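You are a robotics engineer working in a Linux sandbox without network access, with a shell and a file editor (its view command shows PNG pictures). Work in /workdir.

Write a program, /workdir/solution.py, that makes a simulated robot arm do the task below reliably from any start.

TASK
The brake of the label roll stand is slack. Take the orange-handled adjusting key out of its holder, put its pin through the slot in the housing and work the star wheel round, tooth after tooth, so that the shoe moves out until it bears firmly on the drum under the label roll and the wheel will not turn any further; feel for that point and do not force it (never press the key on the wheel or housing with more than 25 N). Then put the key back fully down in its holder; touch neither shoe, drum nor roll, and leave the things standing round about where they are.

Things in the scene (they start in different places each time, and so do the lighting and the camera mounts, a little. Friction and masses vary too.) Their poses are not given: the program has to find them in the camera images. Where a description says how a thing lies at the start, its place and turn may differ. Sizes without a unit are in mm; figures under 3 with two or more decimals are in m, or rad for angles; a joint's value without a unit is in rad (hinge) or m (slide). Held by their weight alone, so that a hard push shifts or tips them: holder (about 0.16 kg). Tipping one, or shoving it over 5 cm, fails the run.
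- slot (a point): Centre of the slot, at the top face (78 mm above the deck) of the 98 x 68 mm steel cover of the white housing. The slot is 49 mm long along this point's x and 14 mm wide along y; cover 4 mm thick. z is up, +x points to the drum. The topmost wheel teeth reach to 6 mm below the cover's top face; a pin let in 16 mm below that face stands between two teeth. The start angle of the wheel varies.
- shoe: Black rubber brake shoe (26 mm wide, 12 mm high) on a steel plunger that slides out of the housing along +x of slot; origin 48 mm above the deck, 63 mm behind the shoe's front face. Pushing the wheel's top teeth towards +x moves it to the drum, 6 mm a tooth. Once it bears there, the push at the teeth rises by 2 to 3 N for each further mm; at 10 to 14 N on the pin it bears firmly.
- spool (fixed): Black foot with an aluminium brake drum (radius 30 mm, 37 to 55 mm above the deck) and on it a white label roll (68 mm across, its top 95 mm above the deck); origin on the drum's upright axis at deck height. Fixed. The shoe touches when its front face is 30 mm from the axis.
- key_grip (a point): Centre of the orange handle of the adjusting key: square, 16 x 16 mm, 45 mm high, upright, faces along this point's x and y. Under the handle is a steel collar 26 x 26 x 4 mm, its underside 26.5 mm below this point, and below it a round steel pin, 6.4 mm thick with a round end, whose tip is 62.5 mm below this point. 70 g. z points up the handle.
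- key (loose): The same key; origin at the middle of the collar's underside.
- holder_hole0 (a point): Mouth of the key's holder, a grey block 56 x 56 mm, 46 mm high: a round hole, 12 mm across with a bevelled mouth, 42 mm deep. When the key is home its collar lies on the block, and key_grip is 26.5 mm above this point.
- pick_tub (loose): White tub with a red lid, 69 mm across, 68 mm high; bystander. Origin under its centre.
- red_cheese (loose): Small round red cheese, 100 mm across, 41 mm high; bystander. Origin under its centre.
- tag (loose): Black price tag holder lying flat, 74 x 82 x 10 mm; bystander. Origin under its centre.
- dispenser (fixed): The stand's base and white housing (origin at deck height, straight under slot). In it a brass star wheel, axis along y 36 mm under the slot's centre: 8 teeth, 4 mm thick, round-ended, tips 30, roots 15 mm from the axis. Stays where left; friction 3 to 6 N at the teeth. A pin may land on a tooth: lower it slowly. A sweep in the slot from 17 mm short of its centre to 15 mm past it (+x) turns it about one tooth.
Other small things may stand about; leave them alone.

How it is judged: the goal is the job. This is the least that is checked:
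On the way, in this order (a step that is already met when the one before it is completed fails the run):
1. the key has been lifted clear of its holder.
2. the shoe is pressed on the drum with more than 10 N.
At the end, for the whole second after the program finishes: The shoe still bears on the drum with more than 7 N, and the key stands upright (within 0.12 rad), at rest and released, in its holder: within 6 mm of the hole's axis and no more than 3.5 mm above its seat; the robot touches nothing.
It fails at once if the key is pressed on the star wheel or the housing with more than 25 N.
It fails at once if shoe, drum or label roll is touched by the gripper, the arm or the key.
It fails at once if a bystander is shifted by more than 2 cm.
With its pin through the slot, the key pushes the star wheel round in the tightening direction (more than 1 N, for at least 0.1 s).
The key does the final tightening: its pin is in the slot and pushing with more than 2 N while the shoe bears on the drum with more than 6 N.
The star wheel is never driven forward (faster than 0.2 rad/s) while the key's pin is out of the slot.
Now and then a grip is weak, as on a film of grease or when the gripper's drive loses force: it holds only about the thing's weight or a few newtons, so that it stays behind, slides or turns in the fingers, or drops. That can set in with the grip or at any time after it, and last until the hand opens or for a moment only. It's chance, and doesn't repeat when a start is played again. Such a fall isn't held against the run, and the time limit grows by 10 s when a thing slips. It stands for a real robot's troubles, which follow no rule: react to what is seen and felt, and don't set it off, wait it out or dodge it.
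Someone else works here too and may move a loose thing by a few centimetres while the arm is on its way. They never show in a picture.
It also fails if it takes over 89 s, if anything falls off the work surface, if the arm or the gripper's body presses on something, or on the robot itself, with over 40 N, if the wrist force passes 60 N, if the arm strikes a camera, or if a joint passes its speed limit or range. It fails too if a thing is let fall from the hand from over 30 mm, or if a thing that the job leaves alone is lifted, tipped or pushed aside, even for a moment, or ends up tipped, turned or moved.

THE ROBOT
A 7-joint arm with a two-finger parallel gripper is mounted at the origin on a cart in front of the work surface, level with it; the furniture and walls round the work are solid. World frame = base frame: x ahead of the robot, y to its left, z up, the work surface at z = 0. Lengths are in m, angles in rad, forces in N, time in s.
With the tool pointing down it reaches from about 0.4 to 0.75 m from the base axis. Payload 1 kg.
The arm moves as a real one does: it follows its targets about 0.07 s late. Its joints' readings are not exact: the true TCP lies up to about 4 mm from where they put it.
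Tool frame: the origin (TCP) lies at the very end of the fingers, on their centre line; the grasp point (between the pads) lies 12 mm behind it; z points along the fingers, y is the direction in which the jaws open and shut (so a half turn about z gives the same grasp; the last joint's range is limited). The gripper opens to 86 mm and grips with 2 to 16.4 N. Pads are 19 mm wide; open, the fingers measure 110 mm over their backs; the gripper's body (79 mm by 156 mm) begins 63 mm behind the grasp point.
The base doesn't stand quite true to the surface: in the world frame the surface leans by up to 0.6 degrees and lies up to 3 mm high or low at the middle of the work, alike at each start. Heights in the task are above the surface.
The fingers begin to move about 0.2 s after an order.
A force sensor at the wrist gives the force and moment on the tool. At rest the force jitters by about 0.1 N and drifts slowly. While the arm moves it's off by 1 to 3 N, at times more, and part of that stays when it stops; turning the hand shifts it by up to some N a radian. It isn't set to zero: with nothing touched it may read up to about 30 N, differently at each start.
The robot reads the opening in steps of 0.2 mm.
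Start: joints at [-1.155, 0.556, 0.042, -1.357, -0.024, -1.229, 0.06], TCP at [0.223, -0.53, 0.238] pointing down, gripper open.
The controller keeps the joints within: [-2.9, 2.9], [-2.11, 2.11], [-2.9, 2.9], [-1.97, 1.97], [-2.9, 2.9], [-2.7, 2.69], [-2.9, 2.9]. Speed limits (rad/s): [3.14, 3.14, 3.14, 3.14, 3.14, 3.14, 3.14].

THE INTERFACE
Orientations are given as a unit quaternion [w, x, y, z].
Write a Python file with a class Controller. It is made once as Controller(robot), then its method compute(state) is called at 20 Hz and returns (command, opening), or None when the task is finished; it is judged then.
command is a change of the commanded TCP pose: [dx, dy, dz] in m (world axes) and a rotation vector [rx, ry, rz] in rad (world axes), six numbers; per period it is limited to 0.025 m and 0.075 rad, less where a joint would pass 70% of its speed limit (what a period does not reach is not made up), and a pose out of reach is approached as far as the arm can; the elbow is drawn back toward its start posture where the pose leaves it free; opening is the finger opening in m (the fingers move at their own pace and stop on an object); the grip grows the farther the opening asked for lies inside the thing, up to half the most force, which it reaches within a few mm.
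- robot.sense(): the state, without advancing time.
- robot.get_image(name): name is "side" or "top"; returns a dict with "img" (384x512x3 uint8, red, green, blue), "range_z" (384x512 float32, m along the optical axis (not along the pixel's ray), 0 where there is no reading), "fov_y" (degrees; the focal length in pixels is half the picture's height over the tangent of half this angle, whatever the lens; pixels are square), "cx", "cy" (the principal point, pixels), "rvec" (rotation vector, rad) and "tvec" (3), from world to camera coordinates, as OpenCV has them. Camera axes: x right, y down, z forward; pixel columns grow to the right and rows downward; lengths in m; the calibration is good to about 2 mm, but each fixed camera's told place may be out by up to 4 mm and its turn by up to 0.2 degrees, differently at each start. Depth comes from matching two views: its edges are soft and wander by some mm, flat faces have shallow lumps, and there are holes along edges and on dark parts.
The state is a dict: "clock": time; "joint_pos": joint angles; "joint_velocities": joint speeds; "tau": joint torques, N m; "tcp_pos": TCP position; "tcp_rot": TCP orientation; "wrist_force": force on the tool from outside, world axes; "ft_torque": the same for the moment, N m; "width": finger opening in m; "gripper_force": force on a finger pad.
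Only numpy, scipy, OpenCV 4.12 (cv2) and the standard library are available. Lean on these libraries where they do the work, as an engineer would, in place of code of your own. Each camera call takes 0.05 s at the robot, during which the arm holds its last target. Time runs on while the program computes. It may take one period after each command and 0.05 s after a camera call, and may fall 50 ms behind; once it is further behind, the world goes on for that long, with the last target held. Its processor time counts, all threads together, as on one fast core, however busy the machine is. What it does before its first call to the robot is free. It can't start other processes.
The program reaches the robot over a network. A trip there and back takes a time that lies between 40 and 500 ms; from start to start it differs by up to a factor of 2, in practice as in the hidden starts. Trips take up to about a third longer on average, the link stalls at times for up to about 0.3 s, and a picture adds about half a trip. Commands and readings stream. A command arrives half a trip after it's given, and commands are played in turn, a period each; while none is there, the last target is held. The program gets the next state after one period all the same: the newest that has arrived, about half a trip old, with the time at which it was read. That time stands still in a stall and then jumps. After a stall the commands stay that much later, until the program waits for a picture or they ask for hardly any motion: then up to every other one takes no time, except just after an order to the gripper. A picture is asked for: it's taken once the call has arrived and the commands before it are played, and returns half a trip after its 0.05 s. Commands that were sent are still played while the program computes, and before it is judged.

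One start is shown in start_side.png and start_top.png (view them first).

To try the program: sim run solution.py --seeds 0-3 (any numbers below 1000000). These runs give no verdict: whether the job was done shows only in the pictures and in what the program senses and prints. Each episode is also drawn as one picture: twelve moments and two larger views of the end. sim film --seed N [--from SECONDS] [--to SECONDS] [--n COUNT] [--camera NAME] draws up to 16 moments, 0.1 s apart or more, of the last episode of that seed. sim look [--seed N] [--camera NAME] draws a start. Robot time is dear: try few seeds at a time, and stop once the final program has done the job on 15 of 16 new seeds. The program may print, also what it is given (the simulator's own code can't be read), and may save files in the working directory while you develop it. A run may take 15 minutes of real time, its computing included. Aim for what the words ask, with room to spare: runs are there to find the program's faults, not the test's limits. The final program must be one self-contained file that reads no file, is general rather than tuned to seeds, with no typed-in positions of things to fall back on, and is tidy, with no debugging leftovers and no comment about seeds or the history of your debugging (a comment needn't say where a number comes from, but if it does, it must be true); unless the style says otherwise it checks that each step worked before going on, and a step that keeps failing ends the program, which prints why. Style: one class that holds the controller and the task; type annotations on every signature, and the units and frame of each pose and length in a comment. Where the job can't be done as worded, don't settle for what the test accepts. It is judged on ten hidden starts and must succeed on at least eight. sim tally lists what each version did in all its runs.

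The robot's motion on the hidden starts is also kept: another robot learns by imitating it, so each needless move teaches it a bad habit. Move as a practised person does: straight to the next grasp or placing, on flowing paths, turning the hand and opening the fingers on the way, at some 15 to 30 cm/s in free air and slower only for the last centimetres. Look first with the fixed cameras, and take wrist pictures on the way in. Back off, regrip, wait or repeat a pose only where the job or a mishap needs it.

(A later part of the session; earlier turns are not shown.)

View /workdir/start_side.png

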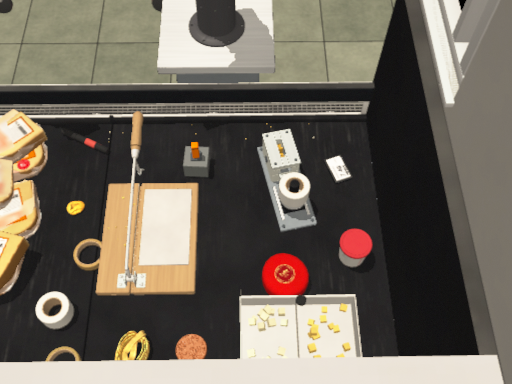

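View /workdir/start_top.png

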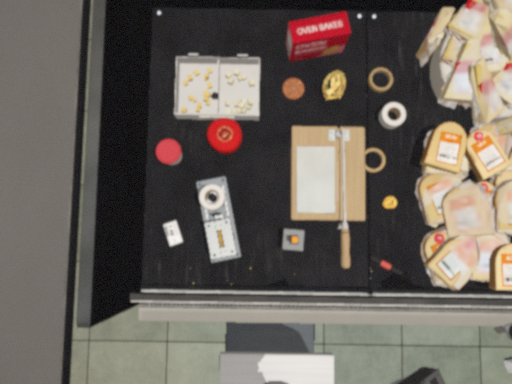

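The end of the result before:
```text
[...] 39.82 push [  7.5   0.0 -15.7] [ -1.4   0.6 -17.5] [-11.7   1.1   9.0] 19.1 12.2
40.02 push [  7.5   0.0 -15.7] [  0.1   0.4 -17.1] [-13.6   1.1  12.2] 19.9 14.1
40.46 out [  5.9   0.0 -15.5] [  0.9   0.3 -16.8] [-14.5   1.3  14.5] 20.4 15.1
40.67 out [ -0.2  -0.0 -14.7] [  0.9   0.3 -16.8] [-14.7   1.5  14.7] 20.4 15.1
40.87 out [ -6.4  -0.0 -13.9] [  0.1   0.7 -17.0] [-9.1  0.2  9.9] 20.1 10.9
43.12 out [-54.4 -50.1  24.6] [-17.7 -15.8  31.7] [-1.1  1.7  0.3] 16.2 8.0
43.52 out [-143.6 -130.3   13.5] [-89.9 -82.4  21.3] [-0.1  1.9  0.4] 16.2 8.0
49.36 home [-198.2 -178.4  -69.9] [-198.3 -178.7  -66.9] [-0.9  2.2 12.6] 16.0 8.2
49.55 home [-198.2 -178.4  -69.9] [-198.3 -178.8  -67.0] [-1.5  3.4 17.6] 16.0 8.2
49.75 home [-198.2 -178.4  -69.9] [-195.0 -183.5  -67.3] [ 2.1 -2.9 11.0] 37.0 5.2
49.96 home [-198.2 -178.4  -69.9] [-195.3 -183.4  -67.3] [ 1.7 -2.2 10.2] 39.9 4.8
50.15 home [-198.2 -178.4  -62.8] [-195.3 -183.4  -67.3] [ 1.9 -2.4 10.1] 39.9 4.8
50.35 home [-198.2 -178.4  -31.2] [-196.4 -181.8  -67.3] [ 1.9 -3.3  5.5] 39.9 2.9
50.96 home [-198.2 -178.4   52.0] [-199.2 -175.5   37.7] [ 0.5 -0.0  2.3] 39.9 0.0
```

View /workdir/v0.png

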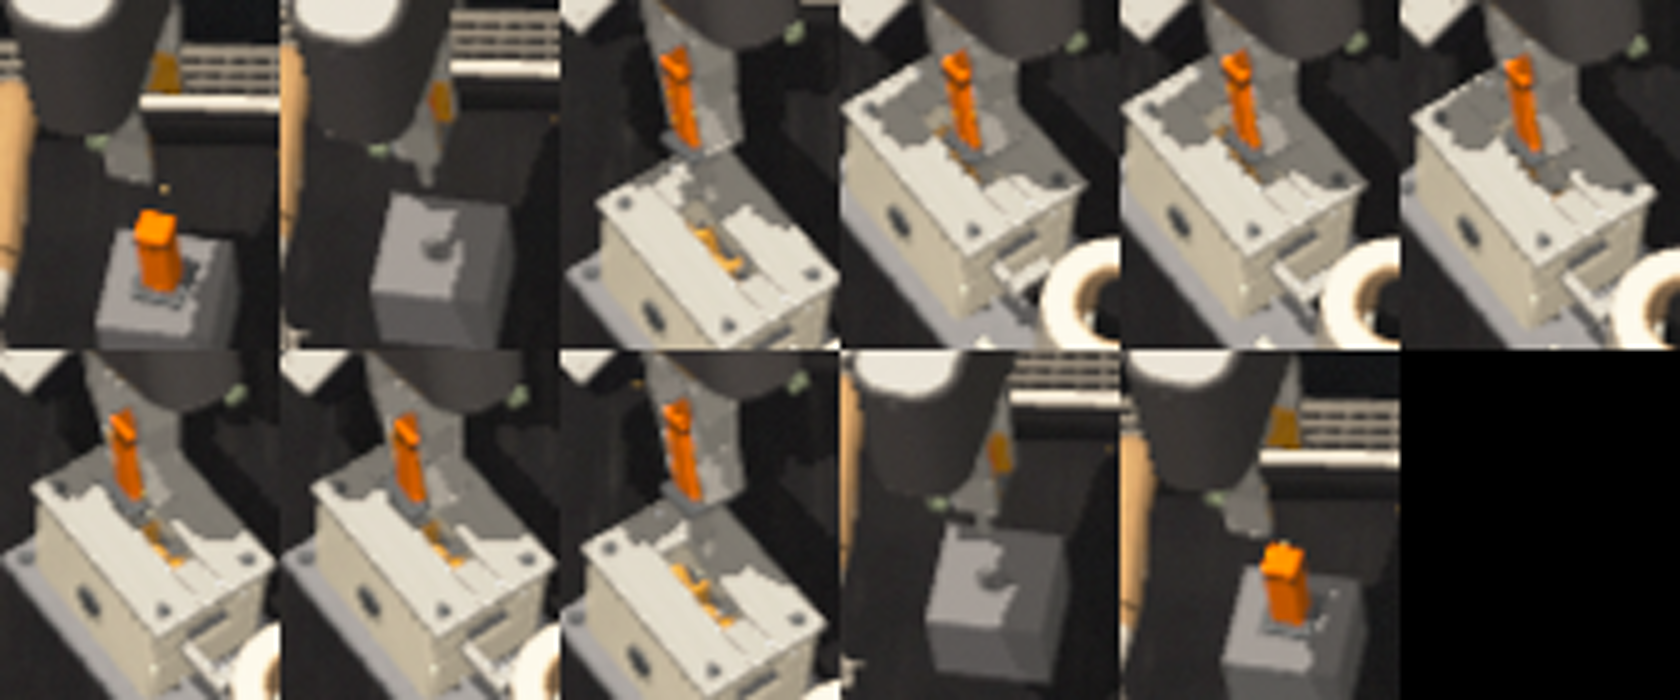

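```bash
cd /workdir; cat > solution.py <<'E'
"""Tighten the brake of the label roll stand with its adjusting key.

Units are m, rad, N and s. Positions are in the world (base) frame unless a comment says
otherwise. A "flat pose" is (x, y, yaw) on the deck, in the world frame. The slot frame has its
origin at the slot's centre on the cover's top face, +x towards the drum and z up.
"""
from collections import deque
from typing import Any, Callable, Generator, Optional, Sequence

import cv2
import numpy as np
from scipy.optimize import least_squares
from scipy.spatial.transform import Rotation
from scipy.special import ndtr

Array = np.ndarray
View = dict[str, Any]                       # a camera picture with its calibration
Command = tuple[Array, float]               # TCP step (m, rad, world axes), opening (m)
Steps = Generator[Command, None, Any]       # an action: one command per period

DT = 0.05                                   # s, control period
UP = np.array([0.0, 0.0, 1.0])
START_TCP = (0.223, -0.530, 0.238)          # m, world: the commanded TCP at the start

# Sizes of the things, m; heights are above the deck.
COVER_TOP = 0.078
HOLDER_TOP = 0.046
COLLAR_TOP = 0.050                          # with the key at home
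HANDLE_TOP = 0.095                          # with the key at home
PIN_LENGTH = 0.036                          # below the collar
PIN_RADIUS = 0.0032
BALL_REACH = 0.0368                         # fingertips on the collar to the pin end's centre
PUSH_HEIGHT = 0.025                         # of the pin's contact above the wheel's axis

# Strokes: the pin's end in the slot frame, m; a depth is measured down from the cover's top.
STROKE_END = 0.016
STROKE_LENGTH = 0.027
WORK_DEPTH = 0.0155
CLEAR_DEPTH = 0.0                           # the pin passes over the teeth
LEAN = 0.35                                 # rad, pin end first: less load pries at the jaws
PRY_LAG = 2.1                               # the pin's end trails this much per m of prying
FIRM_PUSH = 11.5                            # N on the pin, along the teeth's way

# Hand, m.
HANDLE_WIDTH = 0.016
OPEN_WIDTH = 0.044
LOOK_HEIGHT = 0.160                         # TCP height that leaves the key in the side view
BLUR = {"side": 0.6, "top": 1.1}            # px, softness of edges in each camera


class Controller:
    """Finds key and slot, works the star wheel until it is felt to stop, returns the key."""

    def __init__(self, robot: Any) -> None:
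        self.robot = robot
        self.state = robot.sense()
        jaws = self._tool().apply([0.0, -1.0, 0.0])
        self.pos = np.array(START_TCP)                              # m, world: commanded TCP
        self.rot = self._down(np.arctan2(jaws[1], jaws[0]))         # commanded, tool to world
        self.speed = 0.0                                            # m/s of the commanded TCP
        self.opening = OPEN_WIDTH                                   # m
        self.forces = deque([self.state["wrist_force"]], maxlen=8)  # N, world axes
        self.zero = self.state["wrist_force"]                       # N, reading in free air
        self.stale = 0                                              # periods without news
        self.slot = np.zeros(3)                                     # flat pose
        self.key = np.zeros(3)                                      # flat pose, in the holder
        self.side_bias = np.zeros(2)            # m, world: added to what the side camera sees
        self.slope = np.zeros(2)                # rise of the deck per m along world x and y
        self.seat = np.zeros(3)                 # m, world: TCP on the collar of the key at home
        self.holding = False
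        self.tight = False
        self.task = self._job()

    def compute(self, state: dict[str, Any]) -> Optional[Command]:
        self.stale = self.stale + 1 if state["clock"] <= self.state["clock"] else 0
        self.state = state
        self.forces.append(state["wrist_force"])
        try:
            return next(self.task, None)
        except RuntimeError as reason:
            print(f"Stopped: {reason}")
            return None

    # ---------------------------------------------------------------- the task

    def _job(self) -> Steps:
        self._survey()
        for _ in range(4):
            yield from self._take_key()
            self.tight = yield from self._tighten()
            yield from self._return_key()
            if self.tight:
                print("The brake is firm and the key is back in its holder.")
                return
        raise RuntimeError("the wheel could not be brought to a firm stop")

    def _survey(self) -> None:
        """Find slot, key and the deck's lean with both cameras."""
        top, side = self._look("top"), self._look("side")
        slot_top = self._fit_slot(top, self._spot_stand(top))
        self.slot = (slot_top + self._fit_slot(side, slot_top)) / 2
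        self.key = self._find_key(side)
        self.side_bias = (self._fit_holder(top, self.key)[0]
                          - self._fit_holder(side, self.key)[0])[:2] / 2
        self.key[:2] += self.side_bias
        self.slope = (self._deck_slope(top) + self._deck_slope(side)) / 2

    def _take_key(self) -> Steps:
        """Grip the handle with the fingertips resting on the collar, which braces the key."""
        for _ in range(4):
            self.opening = OPEN_WIDTH
            yield from self._glide([[*self.key[:2], LOOK_HEIGHT]], self._down(self.key[2]))
            self.key = self._find_key(self._look("side")) + [*self.side_bias, 0.0]
            self._tare()
            if (yield from self._seat_fingers()):
                self.seat = self.state["tcp_pos"].copy()
                self.holding = True
                return
            self.opening = OPEN_WIDTH
            yield from self._wait(0.4)
            yield from self._glide([[*self.pos[:2], HANDLE_TOP + 0.03]], self.rot, 0.1, 0.05)
        raise RuntimeError("the key could not be gripped")

    def _seat_fingers(self) -> Steps:
        """Come down round the handle, onto the collar, and close; True if the grip is good."""
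        xy = self.key[:2]
        way = [[*xy, HANDLE_TOP + 0.025], [*xy, COLLAR_TOP + 0.020]]
        if (yield from self._glide(way, self._down(self.key[2]), 0.15, 0.025, limit=6.0)):
            return False
        self.opening = HANDLE_WIDTH + 0.002
        if (yield from self._feel([*xy, COLLAR_TOP + 0.009], 0.022, 0.012, limit=5.0)):
            return False
        self._tare()
        if not (yield from self._feel([*xy, COLLAR_TOP - 0.011], 0.011, 0.005, limit=2.5)):
            return False
        self.opening = 0.0
        self_pos = self.pos.copy()
        self_pos[2] = max(self_pos[2], self.state["tcp_pos"][2] - 0.002)
        yield from self._step(self_pos, self.rot)
        yield from self._wait(0.55)
        return (abs(self.state["width"] - HANDLE_WIDTH) < 0.0025
                and self.state["gripper_force"] > 6.0)

    def _tighten(self) -> Steps:
        """Carry the key to the slot and work the wheel; True once it has stopped firmly."""
        x = STROKE_END - STROKE_LENGTH                  # m, slot frame: where the pin goes in
        y = 0.0
        entry, lean = self._pin_pose(x, y, -0.006)
        high = self.seat[2] + 0.100                     # m, world: the pin clears the cover
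        way = [[*self.seat[:2], high], [*entry[:2], high], entry]
        yield from self._glide(way, lean, end_speed=0.012, straight=0.042)
        self._tare()
        depth = -0.006
        for stroke in range(10):
            outcome, x, y, depth = yield from self._stroke(x, y, depth, stroke == 0)
            reached, firm = yield from self._back_out(x, y, depth, outcome != "swept")
            if outcome == "firm" or firm:
                return True
            if outcome != "swept":
                print(f"Stroke given up: {outcome}.")
                return False
            x, depth = min(reached, STROKE_END + 0.002) - STROKE_LENGTH, CLEAR_DEPTH + 0.002
            way = [self._pin_pose(x, y, CLEAR_DEPTH - 0.002)[0], self._pin_pose(x, y, depth)[0]]
            yield from self._glide(way, lean, 0.06, 0.02)
        raise RuntimeError("the wheel does not come to a stop")

    def _stroke(self, x: float, y: float, depth: float, first: bool) -> Steps:
        """Let the pin in from (x, y, depth) (m, slot frame) and push one tooth on, by feel.

        Returns how it ended and the commanded x, y and depth.
        """
        sink = 0.009 if first else 0.020                # m/s
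        for _ in range(int(10.0 / DT)):
            pin, force, push, outward = self._pin_reading()
            if push >= FIRM_PUSH:
                return "firm", x, y, depth
            if self.state["width"] > HANDLE_WIDTH + 0.008:
                return "the key gives way in the fingers", x, y, depth
            if np.linalg.norm(force) > 17.0:
                return "the pin is jammed", x, y, depth
            if pin[2] < 0.004 and force[2] > 4.0:
                return "the pin met the cover", x, y, depth
            if x - self._lag() + 0.0004 * force[0] > STROKE_END:
                return "swept", x, y, depth
            if pin[2] < 0.005 and np.linalg.norm(force) < 2.0:
                self.zero = self.zero + 0.2 * (self.state["wrist_force"] - self.zero)
            if self.stale < 2:
                goal = WORK_DEPTH + 0.0003 * min(force[0], 0.0)     # the arm dips under load
                rate = min(sink, 6.0 * (goal - depth), 0.004 * (5.0 - outward))
                if rate < 0.0 or depth - pin[2] < 0.4 * sink:
                    depth += max(rate, -0.008) * DT
                if depth > WORK_DEPTH - 0.004 or (outward > 2.0 and pin[2] > 0.004):
                    x += np.clip(0.0025 * (FIRM_PUSH - push), 0.004, 0.016) * DT
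                y += 0.002 * (force[1] - np.clip(force[1], -1.2, 1.2)) * DT
            yield from self._step(*self._pin_pose(x, y, depth))
        return "the pin does not get on", x, y, depth

    def _back_out(self, x: float, y: float, depth: float, unload: bool) -> Steps:
        """Lift the pin from (x, y, depth) (m, slot frame) without turning the wheel back.

        Returns the farthest x that the pin's end reached and whether the push became firm.
        """
        pin = self._pin_reading()[0]
        back = min(x, pin[0]) if unload else x
        reached, peak = pin[0], 0.0
        way = [self._pin_pose(back, y, depth - 0.002)[0], self._pin_pose(back, y, CLEAR_DEPTH)[0]]
        for command in self._glide(way, self.rot, 0.05, 0.03):
            yield command
            pin, _, push, _ = self._pin_reading()
            reached, peak = max(reached, pin[0]), max(peak, push)
        return reached, peak >= FIRM_PUSH

    def _return_key(self) -> Steps:
        """Carry the key to its holder, let it down until the collar lies on the block, let go."""
        high = self.seat[2] + 0.100
        upright = self._down(self.key[2])
        way = [[*self.pos[:2], high], [*self.seat[:2], high], self.seat + 0.080 * UP]
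        yield from self._glide(way, upright, straight=0.015)
        view = self._look("side")
        self._tare()
        mouth = self.seat + (PIN_LENGTH + 0.010) * UP
        yield from self._glide([mouth], upright, 0.12, 0.018)
        touched = yield from self._feel(self.seat + 0.028 * UP, 0.018, 0.007, limit=3.0)
        if not touched:
            touched = yield from self._feel(self.seat + 0.012 * UP, 0.040, 0.015, limit=3.0)
        if not touched:
            touched = yield from self._feel(self.seat + 0.0008 * UP, 0.016, 0.007, limit=3.0)
        if touched:
            yield from self._step(np.array([*self.pos[:2], self.state["tcp_pos"][2]]), self.rot)
        self.holding = False
        self.opening = OPEN_WIDTH
        yield from self._wait(0.45)
        yield from self._glide([[*self.pos[:2], LOOK_HEIGHT]], upright, 0.15)
        self.key = self._find_key(self._look("side")) + [*self.side_bias, 0.0]

    # ---------------------------------------------------------------- the pin in the slot

    def _slot_origin(self) -> Array:
        """The slot's centre (m, world), its height taken from the touch on the collar."""
        rise = self.slope @ (self.slot[:2] - self.seat[:2])
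        return np.array([*self.slot[:2], self.seat[2] + COVER_TOP - COLLAR_TOP + rise])

    def _pin_pose(self, x: float, y: float, depth: float) -> tuple[Array, Rotation]:
        """The TCP pose (m, world) that puts the pin's end at (x, y, depth) (m, slot frame)."""
        axes = self._turn(self.slot[2])
        rot = Rotation.from_rotvec(-LEAN * axes[:, 1]) * self._down(self._wrap(self.slot[2], np.pi))
        ball = self._slot_origin() + axes @ [x, y, PIN_RADIUS - depth]
        return ball - rot.apply(BALL_REACH * UP), rot

    def _lag(self) -> float:
        """How far (m) the pin's end trails because the key has pried the jaws apart."""
        return PRY_LAG * max(self.state["width"] - HANDLE_WIDTH, 0.0)

    def _pin_reading(self) -> tuple[Array, Array, float, float]:
        """The pin end's (x, y, depth) (m) and the force on it (N), both in the slot frame,
        and that force's parts against the teeth's way and outward from the wheel's axis."""
        axes = self._turn(self.slot[2])
        ball = (self.state["tcp_pos"] + self._tool().apply(BALL_REACH * UP)
                - self._slot_origin()) @ axes
        pin = np.array([ball[0] - self._lag(), ball[1], PIN_RADIUS - ball[2]])
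        force = self._force() @ axes
        angle = np.arctan2(pin[0], PUSH_HEIGHT)
        push = -force[0] * np.cos(angle) + force[2] * np.sin(angle)
        return pin, force, push, force[0] * np.sin(angle) + force[2] * np.cos(angle)

    # ---------------------------------------------------------------- motion and touch

    def _tool(self) -> Rotation:
        return Rotation.from_quat(self.state["tcp_rot"], scalar_first=True)

    def _force(self) -> Array:
        """Contact force on the tool, N, world axes."""
        return self.state["wrist_force"] - self.zero

    def _tare(self) -> None:
        self.zero = np.median(self.forces, axis=0)

    def _step(self, pos: Array, rot: Rotation) -> Steps:
        """Command the TCP pose (m, world) for one period."""
        change = np.concatenate([pos - self.pos, (rot * self.rot.inv()).as_rotvec()])
        self.pos, self.rot, self.speed = pos, rot, np.linalg.norm(change[:3]) / DT
        yield change, self.opening

    def _wait(self, seconds: float) -> Steps:
        for _ in range(round(seconds / DT)):
            yield from self._step(self.pos, self.rot)

    def _glide(self, way: Sequence[Sequence[float]], rot: Rotation, speed: float = 0.28,
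               end_speed: float = 0.0, straight: float = 0.0, limit: float = np.inf) -> Steps:
        """Move the TCP through `way` (m, world) with rounded corners, turning to `rot`.

        The first `straight` m are neither rounded nor turned in. Speeds are in m/s. Returns
        True if a force over `limit` (N) stopped the move.
        """
        accel, spin = 0.5, 0.8                          # m/s^2, mean rad/s
        path = self._rounded(np.vstack([self.pos, *way]), straight)
        gaps = np.linalg.norm(np.diff(path, axis=0), axis=1) + 1e-9
        along = np.concatenate([[0.0], np.cumsum(gaps)])
        heading = np.diff(path, axis=0) / gaps[:, None]
        bend = np.linalg.norm(np.diff(heading, axis=0), axis=1) / gaps[1:]
        start, turn = self.rot, (rot * self.rot.inv()).as_rotvec()
        speed = min(speed, spin * (along[-1] - straight) / (np.linalg.norm(turn) + 1e-9))
        pace = np.concatenate([[self.speed], np.sqrt(accel / (bend + 1e-9)), [end_speed]])
        pace = np.minimum(pace, np.where(along < straight, min(speed, 0.12), speed))
        reach = pace[None] ** 2 + 2 * accel * np.abs(along[:, None] - along[None])
        pace = np.sqrt(reach.min(axis=1))
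        times = np.concatenate([[0.0], np.cumsum(2 * gaps / (pace[1:] + pace[:-1]))])
        for time in np.linspace(0.0, times[-1], int(np.ceil(times[-1] / DT)) + 1)[1:]:
            if np.linalg.norm(self._force()) > limit:
                return True
            s = np.interp(time, times, along)
            u = np.clip((s - straight) / (along[-1] - straight), 0.0, 1.0)
            pos = np.array([np.interp(s, along, axis) for axis in path.T])
            yield from self._step(pos, Rotation.from_rotvec(turn * u * u * (3 - 2 * u)) * start)
        return False

    @staticmethod
    def _rounded(points: Array, straight: float) -> Array:
        """Dense path through `points` (m, world), rounded except for its first `straight` m."""
        legs = np.diff(points, axis=0)
        lengths = np.linalg.norm(legs, axis=1) + 1e-9
        u = np.linspace(0.0, 1.0, 41)[1:, None]
        parts = [points[:1]]
        for i in range(1, len(points) - 1):
            before = lengths[0] - straight if i == 1 else lengths[i - 1] / 2
            after = lengths[i] if i == len(points) - 2 else lengths[i] / 2
            enter = points[i] - legs[i - 1] / lengths[i - 1] * np.clip(before, 0.0, 0.06)
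            leave = points[i] + legs[i] / lengths[i] * min(after, 0.06)
            parts.append(parts[-1][-1] + u * (enter - parts[-1][-1]))
            parts.append((1 - u) ** 2 * enter + 2 * u * (1 - u) * points[i] + u ** 2 * leave)
        path = np.vstack([*parts, parts[-1][-1] + u * (points[-1] - parts[-1][-1])])
        along = np.concatenate([[0.0], np.cumsum(np.linalg.norm(np.diff(path, axis=0), axis=1))])
        even = np.linspace(0.0, along[-1], 60)
        return np.stack([np.interp(even, along, axis) for axis in path.T], axis=1)

    def _feel(self, goal: Sequence[float], speed: float, lead: float, limit: float) -> Steps:
        """Creep to `goal` (m, world) at `speed` (m/s); True if over `limit` N is felt first.

        The command stays within `lead` m of the last reading, so late news cannot build force.
        """
        for _ in range(int(6.0 / DT)):
            rest = np.asarray(goal) - self.pos
            distance = np.linalg.norm(rest)
            if distance < 1e-6:
                return False
            if -self._force() @ rest / distance > limit:
                return True
            ahead = (self.pos - self.state["tcp_pos"]) @ rest / distance
            advance = np.clip(lead - ahead, 0.0, min(speed * DT, distance))
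            yield from self._step(self.pos + rest / distance * advance, self.rot)
        return True

    @staticmethod
    def _down(yaw: float) -> Rotation:
        """The tool pointing down, its jaws opening along world `yaw`."""
        return Rotation.from_euler("xz", [np.pi, yaw - np.pi / 2])

    @staticmethod
    def _turn(yaw: float) -> Array:
        return np.array([[np.cos(yaw), -np.sin(yaw), 0], [np.sin(yaw), np.cos(yaw), 0], [0, 0, 1]])

    @staticmethod
    def _wrap(angle: float, period: float) -> float:
        return (angle + period / 2) % period - period / 2

    # ---------------------------------------------------------------- finding things

    def _spot_stand(self, view: View) -> Array:
        """Rough flat pose of the slot: the brass spot that has cover and roll round it."""
        body = self._grid((0.05, 0.0, 0.0), 0.11, 0.05, COVER_TOP, 0.01).reshape(-1, 3)
        on_cover = (np.abs(body[:, :2]) < [0.049, 0.034]).all(axis=1)
        on_roll = np.hypot(body[:, 0] - 0.113, body[:, 1]) < 0.034
        expected = np.where(on_cover, COVER_TOP, np.where(on_roll, 0.095, 0.01))
        yaws = np.radians(np.arange(-180, 180, 6))
        turned = np.array([body @ self._turn(yaw).T for yaw in yaws])
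        brass = cv2.blur(view["img"][..., 1] - view["img"][..., 2], (3, 3)) > 30
        best, least = None, 0.022
        for x, y, _ in self._spots(view, brass, COVER_TOP, 20, 250):
            errors = self._height_error(view, turned + [x, y, 0.0], expected)
            if errors.min() < least:
                best, least = np.array([x, y, yaws[errors.argmin()]]), errors.min()
        if best is None:
            raise RuntimeError("the label roll stand is not to be seen")
        return best

    def _fit_slot(self, view: View, guess: Array) -> Array:
        """Flat pose of the slot, from the slot and the cover's four screws."""
        blue = np.ascontiguousarray(view["img"][..., 2])
        spot = np.abs(self._grid((0, 0, 0), 0.046, 0.030, 0.0, 0.002)[..., :2])
        dark = (spot < [0.0245, 0.007]).all(-1) | (np.abs(spot - [0.04, 0.024]) < 0.0035).all(-1)
        pattern = cv2.GaussianBlur(np.float32(~dark), (0, 0), 1)
        matches = []
        for yaw in guess[2] + np.radians(np.arange(-16, 17, 4)):
            points = self._grid((*guess[:2], yaw), 0.062, 0.046, COVER_TOP, 0.002)
            patch = cv2.remap(blue, np.float32(self._project(view, points)), None, cv2.INTER_LINEAR)
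            _, score, _, at = cv2.minMaxLoc(cv2.matchTemplate(patch, pattern, cv2.TM_CCOEFF_NORMED))
            centre = points[at[1] + pattern.shape[0] // 2, at[0] + pattern.shape[1] // 2]
            matches.append((score, *centre[:2], yaw))
        start = np.array(max(matches)[1:])

        def faces(pose: Array) -> list[Array]:
            screws = [self._rect(pose, 0.003, 0.003, COVER_TOP, (x, y))
                      for x in (-0.04, 0.04) for y in (-0.024, 0.024)]
            return [self._rect(pose, 0.0245, 0.007, COVER_TOP), *screws]

        region = self._region(view, self._rect(start, 0.044, 0.029, COVER_TOP), 0)
        pose, quality = self._fit(view, blue, region, faces, [start])
        if quality < 0.6:
            raise RuntimeError("the slot is not clearly seen")
        return pose

    def _find_key(self, view: View) -> Array:
        """Flat pose of the key standing in its holder, as the side camera sees it."""
        red, green, blue = np.moveaxis(view["img"], -1, 0)
        orange = (red > 2.5 * blue + 30) & (red > 1.2 * green) & (green > 0.2 * red)
        ring = self._grid((0, 0, 0), 0.024, 0.024, HOLDER_TOP, 0.004).reshape(-1, 3)
        ring = ring[np.hypot(ring[:, 0], ring[:, 1]) < 0.025]
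        spots = self._spots(view, orange, (COLLAR_TOP + HANDLE_TOP) / 2, 30, 250)
        spots.sort(key=lambda at: self._height_error(view, ring + [*at[:2], 0.0], HOLDER_TOP))

        def faces(pose: Array) -> list[Array]:
            return self._block(pose, HANDLE_WIDTH / 2, COLLAR_TOP, HANDLE_TOP)

        for x, y, _ in spots[:3]:
            region = self._region(view, np.vstack(faces(np.array([x, y, 0.0]))), 4)
            starts = [np.array([x, y, yaw]) for yaw in (-0.4, 0.4)]
            pose, quality = self._fit(view, red - blue, region, faces, starts)
            if quality > 0.8:
                return np.array([*pose[:2], self._wrap(pose[2], np.pi / 2)])
        raise RuntimeError("the key is not to be seen in its holder")

    def _fit_holder(self, view: View, guess: Array) -> tuple[Array, float]:
        """Flat pose of the holder near `guess`, and the quality of the fit."""
        start = np.array([*guess[:2], 0.0])
        region = self._region(view, np.vstack(self._block(start, 0.034, 0.0, HOLDER_TOP)), 3)
        key = self._block(start, 0.017, HOLDER_TOP, COLLAR_TOP) + self._block(
            start, 0.012, COLLAR_TOP, HANDLE_TOP + 0.005)
        region &= ~self._region(view, np.vstack(key), 0)
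        return self._fit(view, view["img"][..., 2], region,
                         lambda pose: self._block(pose, 0.028, 0.0, HOLDER_TOP),
                         [start + [0.0, 0.0, yaw] for yaw in (-0.4, 0.4)])

    def _deck_slope(self, view: View) -> Array:
        """Rise of the deck per m along world x and y, round key and slot."""
        middle = (self.key[:2] + self.slot[:2]) / 2 + [0.08, 0.0]
        points = self._grid((*middle, 0.0), 0.16, 0.33, 0.0, 0.008).reshape(-1, 3)
        heights = self._heights(view, points)
        terms = np.column_stack([points[:, :2], np.ones(len(points))])
        deck = np.abs(heights - np.nanpercentile(heights, 30)) < 0.012
        for _ in range(4):
            plane = np.linalg.lstsq(terms[deck], heights[deck], rcond=None)[0]
            deck = np.abs(heights - terms @ plane) < 0.006
        return np.clip(plane[:2], -0.01, 0.01)

    # ---------------------------------------------------------------- picture geometry

    def _look(self, name: str) -> View:
        view = dict(self.robot.get_image(name))
        self.state = self.robot.sense()
        self.speed = 0.0
        axes = cv2.Rodrigues(np.asarray(view["rvec"], float))[0]        # world to camera
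        view.update(img=np.float32(view["img"]), axes=axes, blur=BLUR[name],
                    eye=-axes.T @ view["tvec"],                         # m, world
                    centre=np.array([view["cx"], view["cy"]]),          # px
                    focal=view["img"].shape[0] / 2 / np.tan(np.radians(view["fov_y"]) / 2))
        return view

    @staticmethod
    def _project(view: View, points: Array) -> Array:
        """Pixels (column, row) of `points` (m, world)."""
        local = (points - view["eye"]) @ view["axes"].T
        return local[..., :2] / local[..., 2:] * view["focal"] + view["centre"]

    @staticmethod
    def _rays(view: View, pixels: Array) -> Array:
        """World directions of `pixels`, one unit long on the optical axis."""
        flat = (pixels - view["centre"]) / view["focal"]
        return np.concatenate([flat, np.ones_like(flat[..., :1])], axis=-1) @ view["axes"]

    def _heights(self, view: View, points: Array) -> Array:
        """World height (m) of what is seen towards `points` (m, world); NaN if unknown."""
        rows, columns = view["range_z"].shape
        pixels = np.clip(self._project(view, points).round(), 0, [columns - 1, rows - 1]).astype(int)
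        ranges = view["range_z"][pixels[..., 1], pixels[..., 0]]
        return np.where(ranges > 0, view["eye"][2] + self._rays(view, pixels)[..., 2] * ranges, np.nan)

    def _height_error(self, view: View, points: Array, expected: Array | float) -> Array:
        """Mean misfit (m) between the heights seen towards `points` and those `expected`."""
        return np.nan_to_num(np.abs(self._heights(view, points) - expected), nan=0.03).mean(axis=-1)

    def _spots(self, view: View, mask: Array, height: float, least: int, most: int) -> list[Array]:
        """Centres (m, world, taken at `height`) of the mask's blobs of `least` to `most` px
        that lie within the arm's reach."""
        _, _, stats, centres = cv2.connectedComponentsWithStats(np.uint8(mask))
        areas = stats[:, cv2.CC_STAT_AREA]
        rays = self._rays(view, centres[(areas >= least) & (areas <= most)])
        points = view["eye"] + rays * (height - view["eye"][2]) / rays[:, 2:]
        return [at for at in points if at[0] > 0.0 and 0.3 < np.hypot(*at[:2]) < 0.8]

    def _grid(self, pose: Sequence[float], half_x: float, half_y: float, height: float,
              pitch: float) -> Array:
        """Level grid of points (m, world) round a flat pose, along that pose's axes."""
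        x, y = np.meshgrid(np.arange(-half_x, half_x + pitch / 2, pitch),
                           np.arange(-half_y, half_y + pitch / 2, pitch))
        return np.stack([x, y, 0 * x], axis=-1) @ self._turn(pose[2]).T + [*pose[:2], height]

    def _rect(self, pose: Array, half_x: float, half_y: float, height: float,
              offset: tuple[float, float] = (0.0, 0.0)) -> Array:
        """Corners (m, world) of a level rectangle at `offset` (m) in the frame of a flat pose."""
        corners = np.array([[1, 1, 0], [-1, 1, 0], [-1, -1, 0], [1, -1, 0]]) * [half_x, half_y, 0]
        return (corners + [*offset, 0.0]) @ self._turn(pose[2]).T + [*pose[:2], height]

    def _block(self, pose: Array, half: float, bottom: float, top: float) -> list[Array]:
        """Top and side faces (corners in m, world) of an upright square block at a flat pose."""
        low, high = self._rect(pose, half, half, bottom), self._rect(pose, half, half, top)
        return [high] + [np.array([high[i - 1], low[i - 1], low[i], high[i]]) for i in range(4)]

    def _region(self, view: View, points: Array, margin: int) -> Array:
        """Mask of the outline of `points` (m, world), grown by `margin` px."""
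        mask = np.zeros(view["range_z"].shape, np.uint8)
        cv2.fillConvexPoly(mask, cv2.convexHull(np.int32(self._project(view, points).round())), 1)
        return cv2.dilate(mask, np.ones((2 * margin + 1,) * 2, np.uint8)) > 0

    def _fit(self, view: View, channel: Array, region: Array,
             faces: Callable[[Array], list[Array]], starts: list[Array]) -> tuple[Array, float]:
        """The pose at which evenly shaded, four-cornered `faces` best explain `channel`
        within `region`, and the share of its variance that they explain."""
        pixels, values = np.argwhere(region)[:, ::-1], channel[region].astype(float)

        def misfit(pose: Array) -> Array:
            corners = self._project(view, np.array(faces(pose)))
            edges = np.roll(corners, -1, axis=1) - corners
            normals = edges[..., ::-1] * [1, -1] / (np.linalg.norm(edges, axis=2)[..., None] + 1e-9)
            inside = ndtr((normals @ pixels.T - (normals * corners).sum(2)[..., None]) / view["blur"])
            shares = np.maximum(inside[:, :2] + inside[:, 2:] - 1, 0.0).prod(axis=1)
            terms = np.vstack([np.ones(len(pixels)), shares])
            shades = np.linalg.solve(terms @ terms.T + 1e-3 * np.eye(len(terms)), terms @ values)
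            return shades @ terms - values

        best = min((least_squares(misfit, start, x_scale="jac", xtol=1e-4, ftol=1e-3, max_nfev=20)
                    for start in starts), key=lambda result: result.cost)
        return best.x, 1 - 2 * best.cost / (len(values) * values.var() + 1e-9)
E
cat > tail.py <<'E'


import pickle, os, traceback
_Base = Controller
class Controller(_Base):
    def __init__(s, robot):
        s.log=[]; s.pics=[]; s.notes=[]
        super().__init__(robot)
        s.id='%d'%abs(s.state['wrist_force'][0]*1e4)
    def _look(s,name):
        v=super()._look(name); s.pics.append((name,{**v,'img':v['img'].astype(np.uint8)},s.state,s.where(),s.pos.copy())); return v
    def where(s):
        g=s.task; n=[]
        while g is not None and hasattr(g,'gi_code'): n.append(g.gi_code.co_name.strip('_')); g=g.gi_yieldfrom
        return '/'.join(x for x in n[1:] if x!='step')
    def compute(s,state):
        try: r=s.hook(super().compute(state))
        except Exception: print(traceback.format_exc()); r=None
        pr=s._pin_reading()
        s.log.append(dict(st=s.state,pos=s.pos.copy(),q=s.rot.as_quat(),w=s.where(),f=s._force(),pr=pr,op=s.opening,
            cmd=(s.pos+s.rot.apply(BALL_REACH*UP)-s._slot_origin())@s._turn(s.slot[2]),seat=s.seat.copy(),key=s.key.copy()))
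        if r is None:
            print('id',s.id)
            pickle.dump(dict(log=s.log,pics=s.pics,slot=s.slot,bias=s.side_bias,slope=s.slope),open('/workdir/runs/%s.pkl'%s.id,'wb'))
        return r
    def hook(s,r): return r
E
mkdir -p runs; cat > go.sh <<'E'
cd /workdir; cat solution.py tail.py $2 > dev.py; sim run dev.py --seeds $1 > out.txt 2>&1; grep -v -e drawn out.txt | sed 's/peaks (.*limit)//'; python summ.py $(grep -o 'id [0-9]*$' out.txt | cut -c4-)
E
cat > summ.py <<'E'
import pickle,sys,numpy as np,itertools
np.set_printoptions(linewidth=250,precision=1,suppress=True,floatmode='fixed')
for id in sys.argv[1:]:
    d=pickle.load(open('runs/%s.pkl'%id,'rb')); L=d['log']
    ks=[k for k,_ in itertools.groupby([tuple((l['key']*[1e3,1e3,57.3]).round(1).tolist()) for l in L])]
    print('==',id,'slot',d['slot']*[1e3,1e3,57.3],'slope',d['slope']*573,'seat %.1f'%(L[-1]['seat'][2]*1e3),'key',ks)
    G=[(k,list(g)) for k,g in itertools.groupby(L,key=lambda l:l['w'].split('/')[0]+('/s' if 'stroke' in l['w'] else ''))]
    for i,(k,g) in enumerate(G):
        if k.endswith('/s'):
            a=g+(G[i+1][1][:14] if i+1<len(G) else [])
            c=[l for l in g if np.linalg.norm(l['f'])>2]
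            pin=np.array([l['pr'][0] for l in a])*1e3
            print('   stroke %.1f (%.1fs)'%(g[0]['st']['clock'],len(g)*.05),'first',c[0]['pr'][0]*1e3 if c else None,c[0]['pr'][1] if c else None,'xmax %.1f dmax %.1f'%(pin[:,0].max(),pin[:,2].max()),
              'push med %.1f max %.1f |F| %.1f fy %.1f w %.1f g %.1f'%(np.median([l['pr'][2] for l in c] or [0]),max(l['pr'][2] for l in a),max(np.linalg.norm(l['f']) for l in a),max((l['pr'][1][1] for l in a),key=abs),max(l['st']['width'] for l in a)*1e3,min(l['st']['gripper_force'] for l in a)))
        elif k and k!='tighten':
            h=[l for l in g if l['op']==0]
            print('   %s %.1f (%.1fs) F %.1f'%(k,g[0]['st']['clock'],len(g)*.05,max(np.linalg.norm(l['f']) for l in g)),'last held dz %.1f w %.1f F %s'%((h[-1]['st']['tcp_pos'][2]-h[-1]['seat'][2])*1e3,h[-1]['st']['width']*1e3,h[-1]['f']) if h and k=='return_key' else '')
E
cat > tr.py <<'E'
import pickle,sys,numpy as np
np.set_printoptions(linewidth=250,precision=1,suppress=True,floatmode='fixed')
d=pickle.load(open('runs/%s.pkl'%sys.argv[1],'rb')); a,b,n=float(sys.argv[2]),float(sys.argv[3]),int(sys.argv[4])
for l in [l for l in d['log'] if a<=l['st']['clock']<=b][::n]:
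    s=l['st']; e='w%.1f g%.1f'%(s['width']*1e3,s['gripper_force'])
    if l['w'].startswith('tighten'): print('%.2f'%s['clock'],l['w'][8:],(l['cmd']*[1,1,-1]+[0,0,.0032])*1e3,l['pr'][0]*1e3,l['pr'][1],'%.1f %.1f'%l['pr'][2:],e)
    else: print('%.2f'%s['clock'],l['w'],l['pos']*1e3,(s['tcp_pos']-l['pos'])*1e3,l['f'],e)
E
bash go.sh 0-3
```

```text
seed 0: ran (32.78 s, 0.5 s of it while the program computed)
  : {'wrist_N': 17.33, 'joint_speed': 0.58}
  printed:
    The brake is firm and the key is back in its holder.
    id 30400
seed 1: ran (80.6 s, 0.67 s of it while the program computed)
  : {'wrist_N': 17.04, 'joint_speed': 0.4}
  printed:
    Stroke given up: the key gives way in the fingers.
    Stroke given up: the key gives way in the fingers.
    Stroke given up: the key gives way in the fingers.
    Stroke given up: the key gives way in the fingers.
    Stopped: the wheel could not be brought to a firm stop
    id 7629
seed 2: ran (93.72 s, 0.46 s of it while the program computed)
  : {'wrist_N': 23.02, 'joint_speed': 0.45}
  printed:
    Stroke given up: the pin is jammed.
    Stroke given up: the key gives way in the fingers.
    Stroke given up: the key gives way in the fingers.
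    Stroke given up: the key gives way in the fingers.
    Stopped: the wheel could not be brought to a firm stop
    id 2295
seed 3: ran (32.36 s, 0.5 s of it while the program computed)
  : {'wrist_N': 16.19, 'joint_speed': 0.48}
  printed:
    Stroke given up: the key gives way in the fingers.
    Stopped: the key is not to be seen in its holder
    id 26935
4 run
== 30400 slot [446.9 220.6 -12.1] slope [-5.7  5.2] seat 51.3 key [(464.7, 56.2, 16.8), (464.7, 56.2, 17.9), (467.1, 55.9, 14.9)]
   take_key 0.6 (6.1s) F 17.3 
   stroke 9.0 (4.1s) first [-10.8   0.5   8.9] [-2.2 -0.2  2.6] xmax 20.5 dmax 16.0 push med 2.9 max 4.3 |F| 16.4 fy 1.3 w 16.0 g 14.0
   stroke 14.0 (2.1s) first [-5.9 -3.1 16.3] [-2.6  0.2  0.2] xmax 20.1 dmax 17.1 push med 3.6 max 4.9 |F| 5.0 fy -1.1 w 16.0 g 12.9
   stroke 17.1 (2.2s) first [-5.9 -3.3 16.8] [-3.2 -0.7  0.5] xmax 20.3 dmax 17.2 push med 4.0 max 4.7 |F| 4.7 fy -0.9 w 16.0 g 12.5
   stroke 20.2 (3.3s) first [-5.8 -3.2 16.6] [-3.0  0.2  0.1] xmax 3.6 dmax 17.2 push med 10.9 max 11.5 |F| 12.4 fy -0.9 w 20.6 g 8.8
   return_key 23.9 (6.2s) F 6.1 last held dz 7.1 w 16.0 F [0.2 0.8 0.5]
== 7629 slot [508.2 160.3  36.0] slope [-3.3  4.8] seat 50.2 key [(452.6, -101.0, -9.5), (452.5, -101.2, -9.6), (453.3, -101.6, -23.0), (453.0, -101.8, -22.0), (453.4, -102.7, -19.5), (453.3, -102.6, -17.5), (451.5, -101.6, -11.2), (451.7, -101.4, -11.8), (452.5, -101.1, -8.2)]
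   take_key 0.3 (5.5s) F 14.1 
   stroke 8.4 (3.8s) first [-10.2  -0.5  10.9] [ 1.6 -0.0  1.8] xmax 18.3 dmax 16.4 push med 3.3 max 4.4 |F| 4.4 fy -0.9 w 16.6 g 8.5
   stroke 13.0 (2.1s) first [-9.9  0.6 16.5] [-2.5  0.6 -0.3] xmax 18.6 dmax 17.0 push med 3.5 max 5.2 |F| 5.2 fy -0.9 w 16.2 g 8.3
   stroke 16.0 (2.1s) first [-9.7 -1.1 10.1] [-2.4  0.1  1.7] xmax 19.7 dmax 16.8 push med 3.7 max 7.0 |F| 7.7 fy -1.2 w 16.0 g 8.6
   stroke 19.0 (3.2s) first [-8.6 -1.1  8.5] [-1.7  0.5  3.1] xmax 0.4 dmax 17.5 push med 8.0 max 9.5 |F| 15.5 fy 1.4 w 25.2 g 6.6
   return_key 22.8 (4.4s) F 13.6 last held dz 37.0 w 16.0 F [-0.5  0.6  4.3]
   take_key 27.7 (3.5s) F 13.2 
   stroke 33.7 (4.2s) first [-10.5   0.7  14.8] [-2.3  0.1  0.0] xmax -8.3 dmax 16.6 push med 7.2 max 8.4 |F| 14.4 fy -1.0 w 26.7 g 6.6
   return_key 38.6 (6.3s) F 17.8 last held dz 5.6 w 16.0 F [ 0.3 -0.2 -0.1]
   take_key 45.7 (3.2s) F 13.8 
   stroke 51.4 (4.6s) first [-10.4   0.4  15.2] [-2.1 -0.4  0.1] xmax -8.7 dmax 17.2 push med 7.8 max 9.4 |F| 12.2 fy -0.9 w 25.0 g 6.7
   return_key 56.7 (4.5s) F 17.4 last held dz 37.6 w 16.0 F [-0.1  0.0  4.4]
   take_key 61.8 (3.4s) F 14.0 
   stroke 67.4 (4.5s) first [-10.8   0.3  16.2] [-2.9  0.1  0.2] xmax -8.9 dmax 17.4 push med 7.7 max 8.8 |F| 11.2 fy 0.8 w 25.0 g 6.7
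   return_key 72.7 (6.0s) F 7.9 last held dz 4.9 w 16.0 F [0.2 1.0 0.6]
== 2295 slot [477.5 201.7  14.4] slope [-3.2  5.7] seat 50.5 key [(466.1, -39.6, 10.8), (466.1, -39.6, 10.7), (473.3, -38.4, 9.1), (481.8, -38.9, 10.1), (481.8, -38.9, 10.2), (490.0, -38.4, 10.9), (490.1, -38.4, 11.0), (498.5, -37.7, 10.1)]
   take_key 0.4 (5.8s) F 20.9 
   stroke 8.7 (3.9s) first [-5.6 -0.9 15.5] [-2.5 -0.1  0.5] xmax 16.2 dmax 16.5 push med 3.8 max 4.4 |F| 4.6 fy 0.9 w 16.0 g 11.6
   stroke 13.4 (2.3s) first [-10.6  -0.7   7.4] [-1.1 -0.1  2.7] xmax 17.1 dmax 17.0 push med 2.6 max 4.4 |F| 4.7 fy -1.0 w 16.0 g 11.2
   stroke 16.6 (2.1s) first [-9.1  0.3  7.4] [-2.5  0.8  7.4] xmax 16.6 dmax 16.7 push med -1.9 max 3.5 |F| 10.5 fy 1.3 w 16.0 g 11.0
   stroke 19.6 (2.3s) first [-10.4   0.0   8.9] [-1.6  0.2  2.7] xmax 15.7 dmax 16.9 push med 3.1 max 4.5 |F| 4.9 fy -1.0 w 16.0 g 9.1
   stroke 22.8 (2.2s) first [-10.3   0.4   7.4] [-2.5  0.1  5.5] xmax 16.9 dmax 16.8 push med 0.3 max 3.9 |F| 6.0 fy -0.8 w 16.0 g 9.2
   stroke 26.0 (2.2s) first [-9.5  0.2  7.6] [-3.4  0.0  7.2] xmax 15.4 dmax 16.0 push med 3.1 max 4.9 |F| 12.6 fy 0.9 w 16.0 g 9.1
   stroke 29.1 (2.5s) first [-9.9  0.3  7.4] [-0.6  0.2  2.5] xmax 16.6 dmax 16.9 push med 2.9 max 4.2 |F| 4.2 fy 0.8 w 16.0 g 9.2
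   stroke 32.5 (0.9s) first [-9.9  0.4  7.3] [-2.1  0.1  3.6] xmax 2.8 dmax 8.2 push med 0.6 max 4.0 |F| 22.8 fy 3.2 w 16.0 g 9.2
   return_key 33.6 (6.1s) F 12.9 last held dz 6.9 w 16.0 F [ 0.2 -0.2 -0.3]
   take_key 40.4 (3.4s) F 15.0 
   stroke 46.0 (4.1s) first [-10.1  -2.6  13.9] [-1.6  2.0  0.7] xmax -8.4 dmax 16.8 push med 5.9 max 6.8 |F| 11.3 fy 2.0 w 25.8 g 6.7
   return_key 50.8 (5.8s) F 16.9 last held dz 5.0 w 16.0 F [-0.8  0.6  0.0]
   take_key 57.2 (3.4s) F 14.1 
   stroke 63.0 (4.7s) first [-8.5 -2.5 14.6] [-2.4  0.0  0.1] xmax -7.8 dmax 17.6 push med 7.6 max 8.4 |F| 12.3 fy -1.6 w 25.4 g 6.8
   return_key 68.3 (5.9s) F 6.9 last held dz 5.3 w 16.0 F [-0.3  0.1 -0.2]
   take_key 74.7 (3.4s) F 12.1 
   stroke 80.4 (4.8s) first [-8.5 -1.5 15.1] [-3.2  0.3  0.9] xmax -7.7 dmax 17.4 push med 7.6 max 8.1 |F| 11.7 fy -1.6 w 25.6 g 6.7
   return_key 85.9 (5.9s) F 7.4 last held dz 5.0 w 16.0 F [-0.1  0.4  0.2]
== 26935 slot [483.1 200.0  32.3] slope [-5.0  3.1] seat 51.2 key [(489.8, 56.1, 1.9), (489.5, 56.1, 1.9), (491.2, 55.9, 1.2)]
   take_key 0.3 (5.9s) F 11.4 
   stroke 8.4 (4.1s) first [-1.7  0.0 15.5] [-2.6 -0.2  0.8] xmax 19.5 dmax 16.4 push med 3.7 max 4.7 |F| 4.7 fy 0.5 w 16.0 g 9.0
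   stroke 13.3 (2.4s) first [-8.0  0.3 16.3] [-2.2  0.0  0.0] xmax 19.6 dmax 17.2 push med 4.2 max 5.5 |F| 5.6 fy 0.9 w 16.0 g 8.8
   stroke 16.6 (2.2s) first [-7.1  0.2 16.7] [-3.6 -0.1  0.8] xmax 19.3 dmax 17.2 push med 3.7 max 5.4 |F| 5.5 fy -1.8 w 16.0 g 8.8
   stroke 19.6 (4.0s) first [-7.6  0.2 16.6] [-3.6 -0.2  0.5] xmax -0.7 dmax 17.2 push med 9.0 max 10.4 |F| 15.3 fy -0.8 w 24.5 g 6.7
   return_key 24.3 (5.7s) F 7.1 last held dz 4.6 w 16.0 F [-0.2  0.1 -0.8]
   take_key 30.4 (0.2s) F 0.6
```

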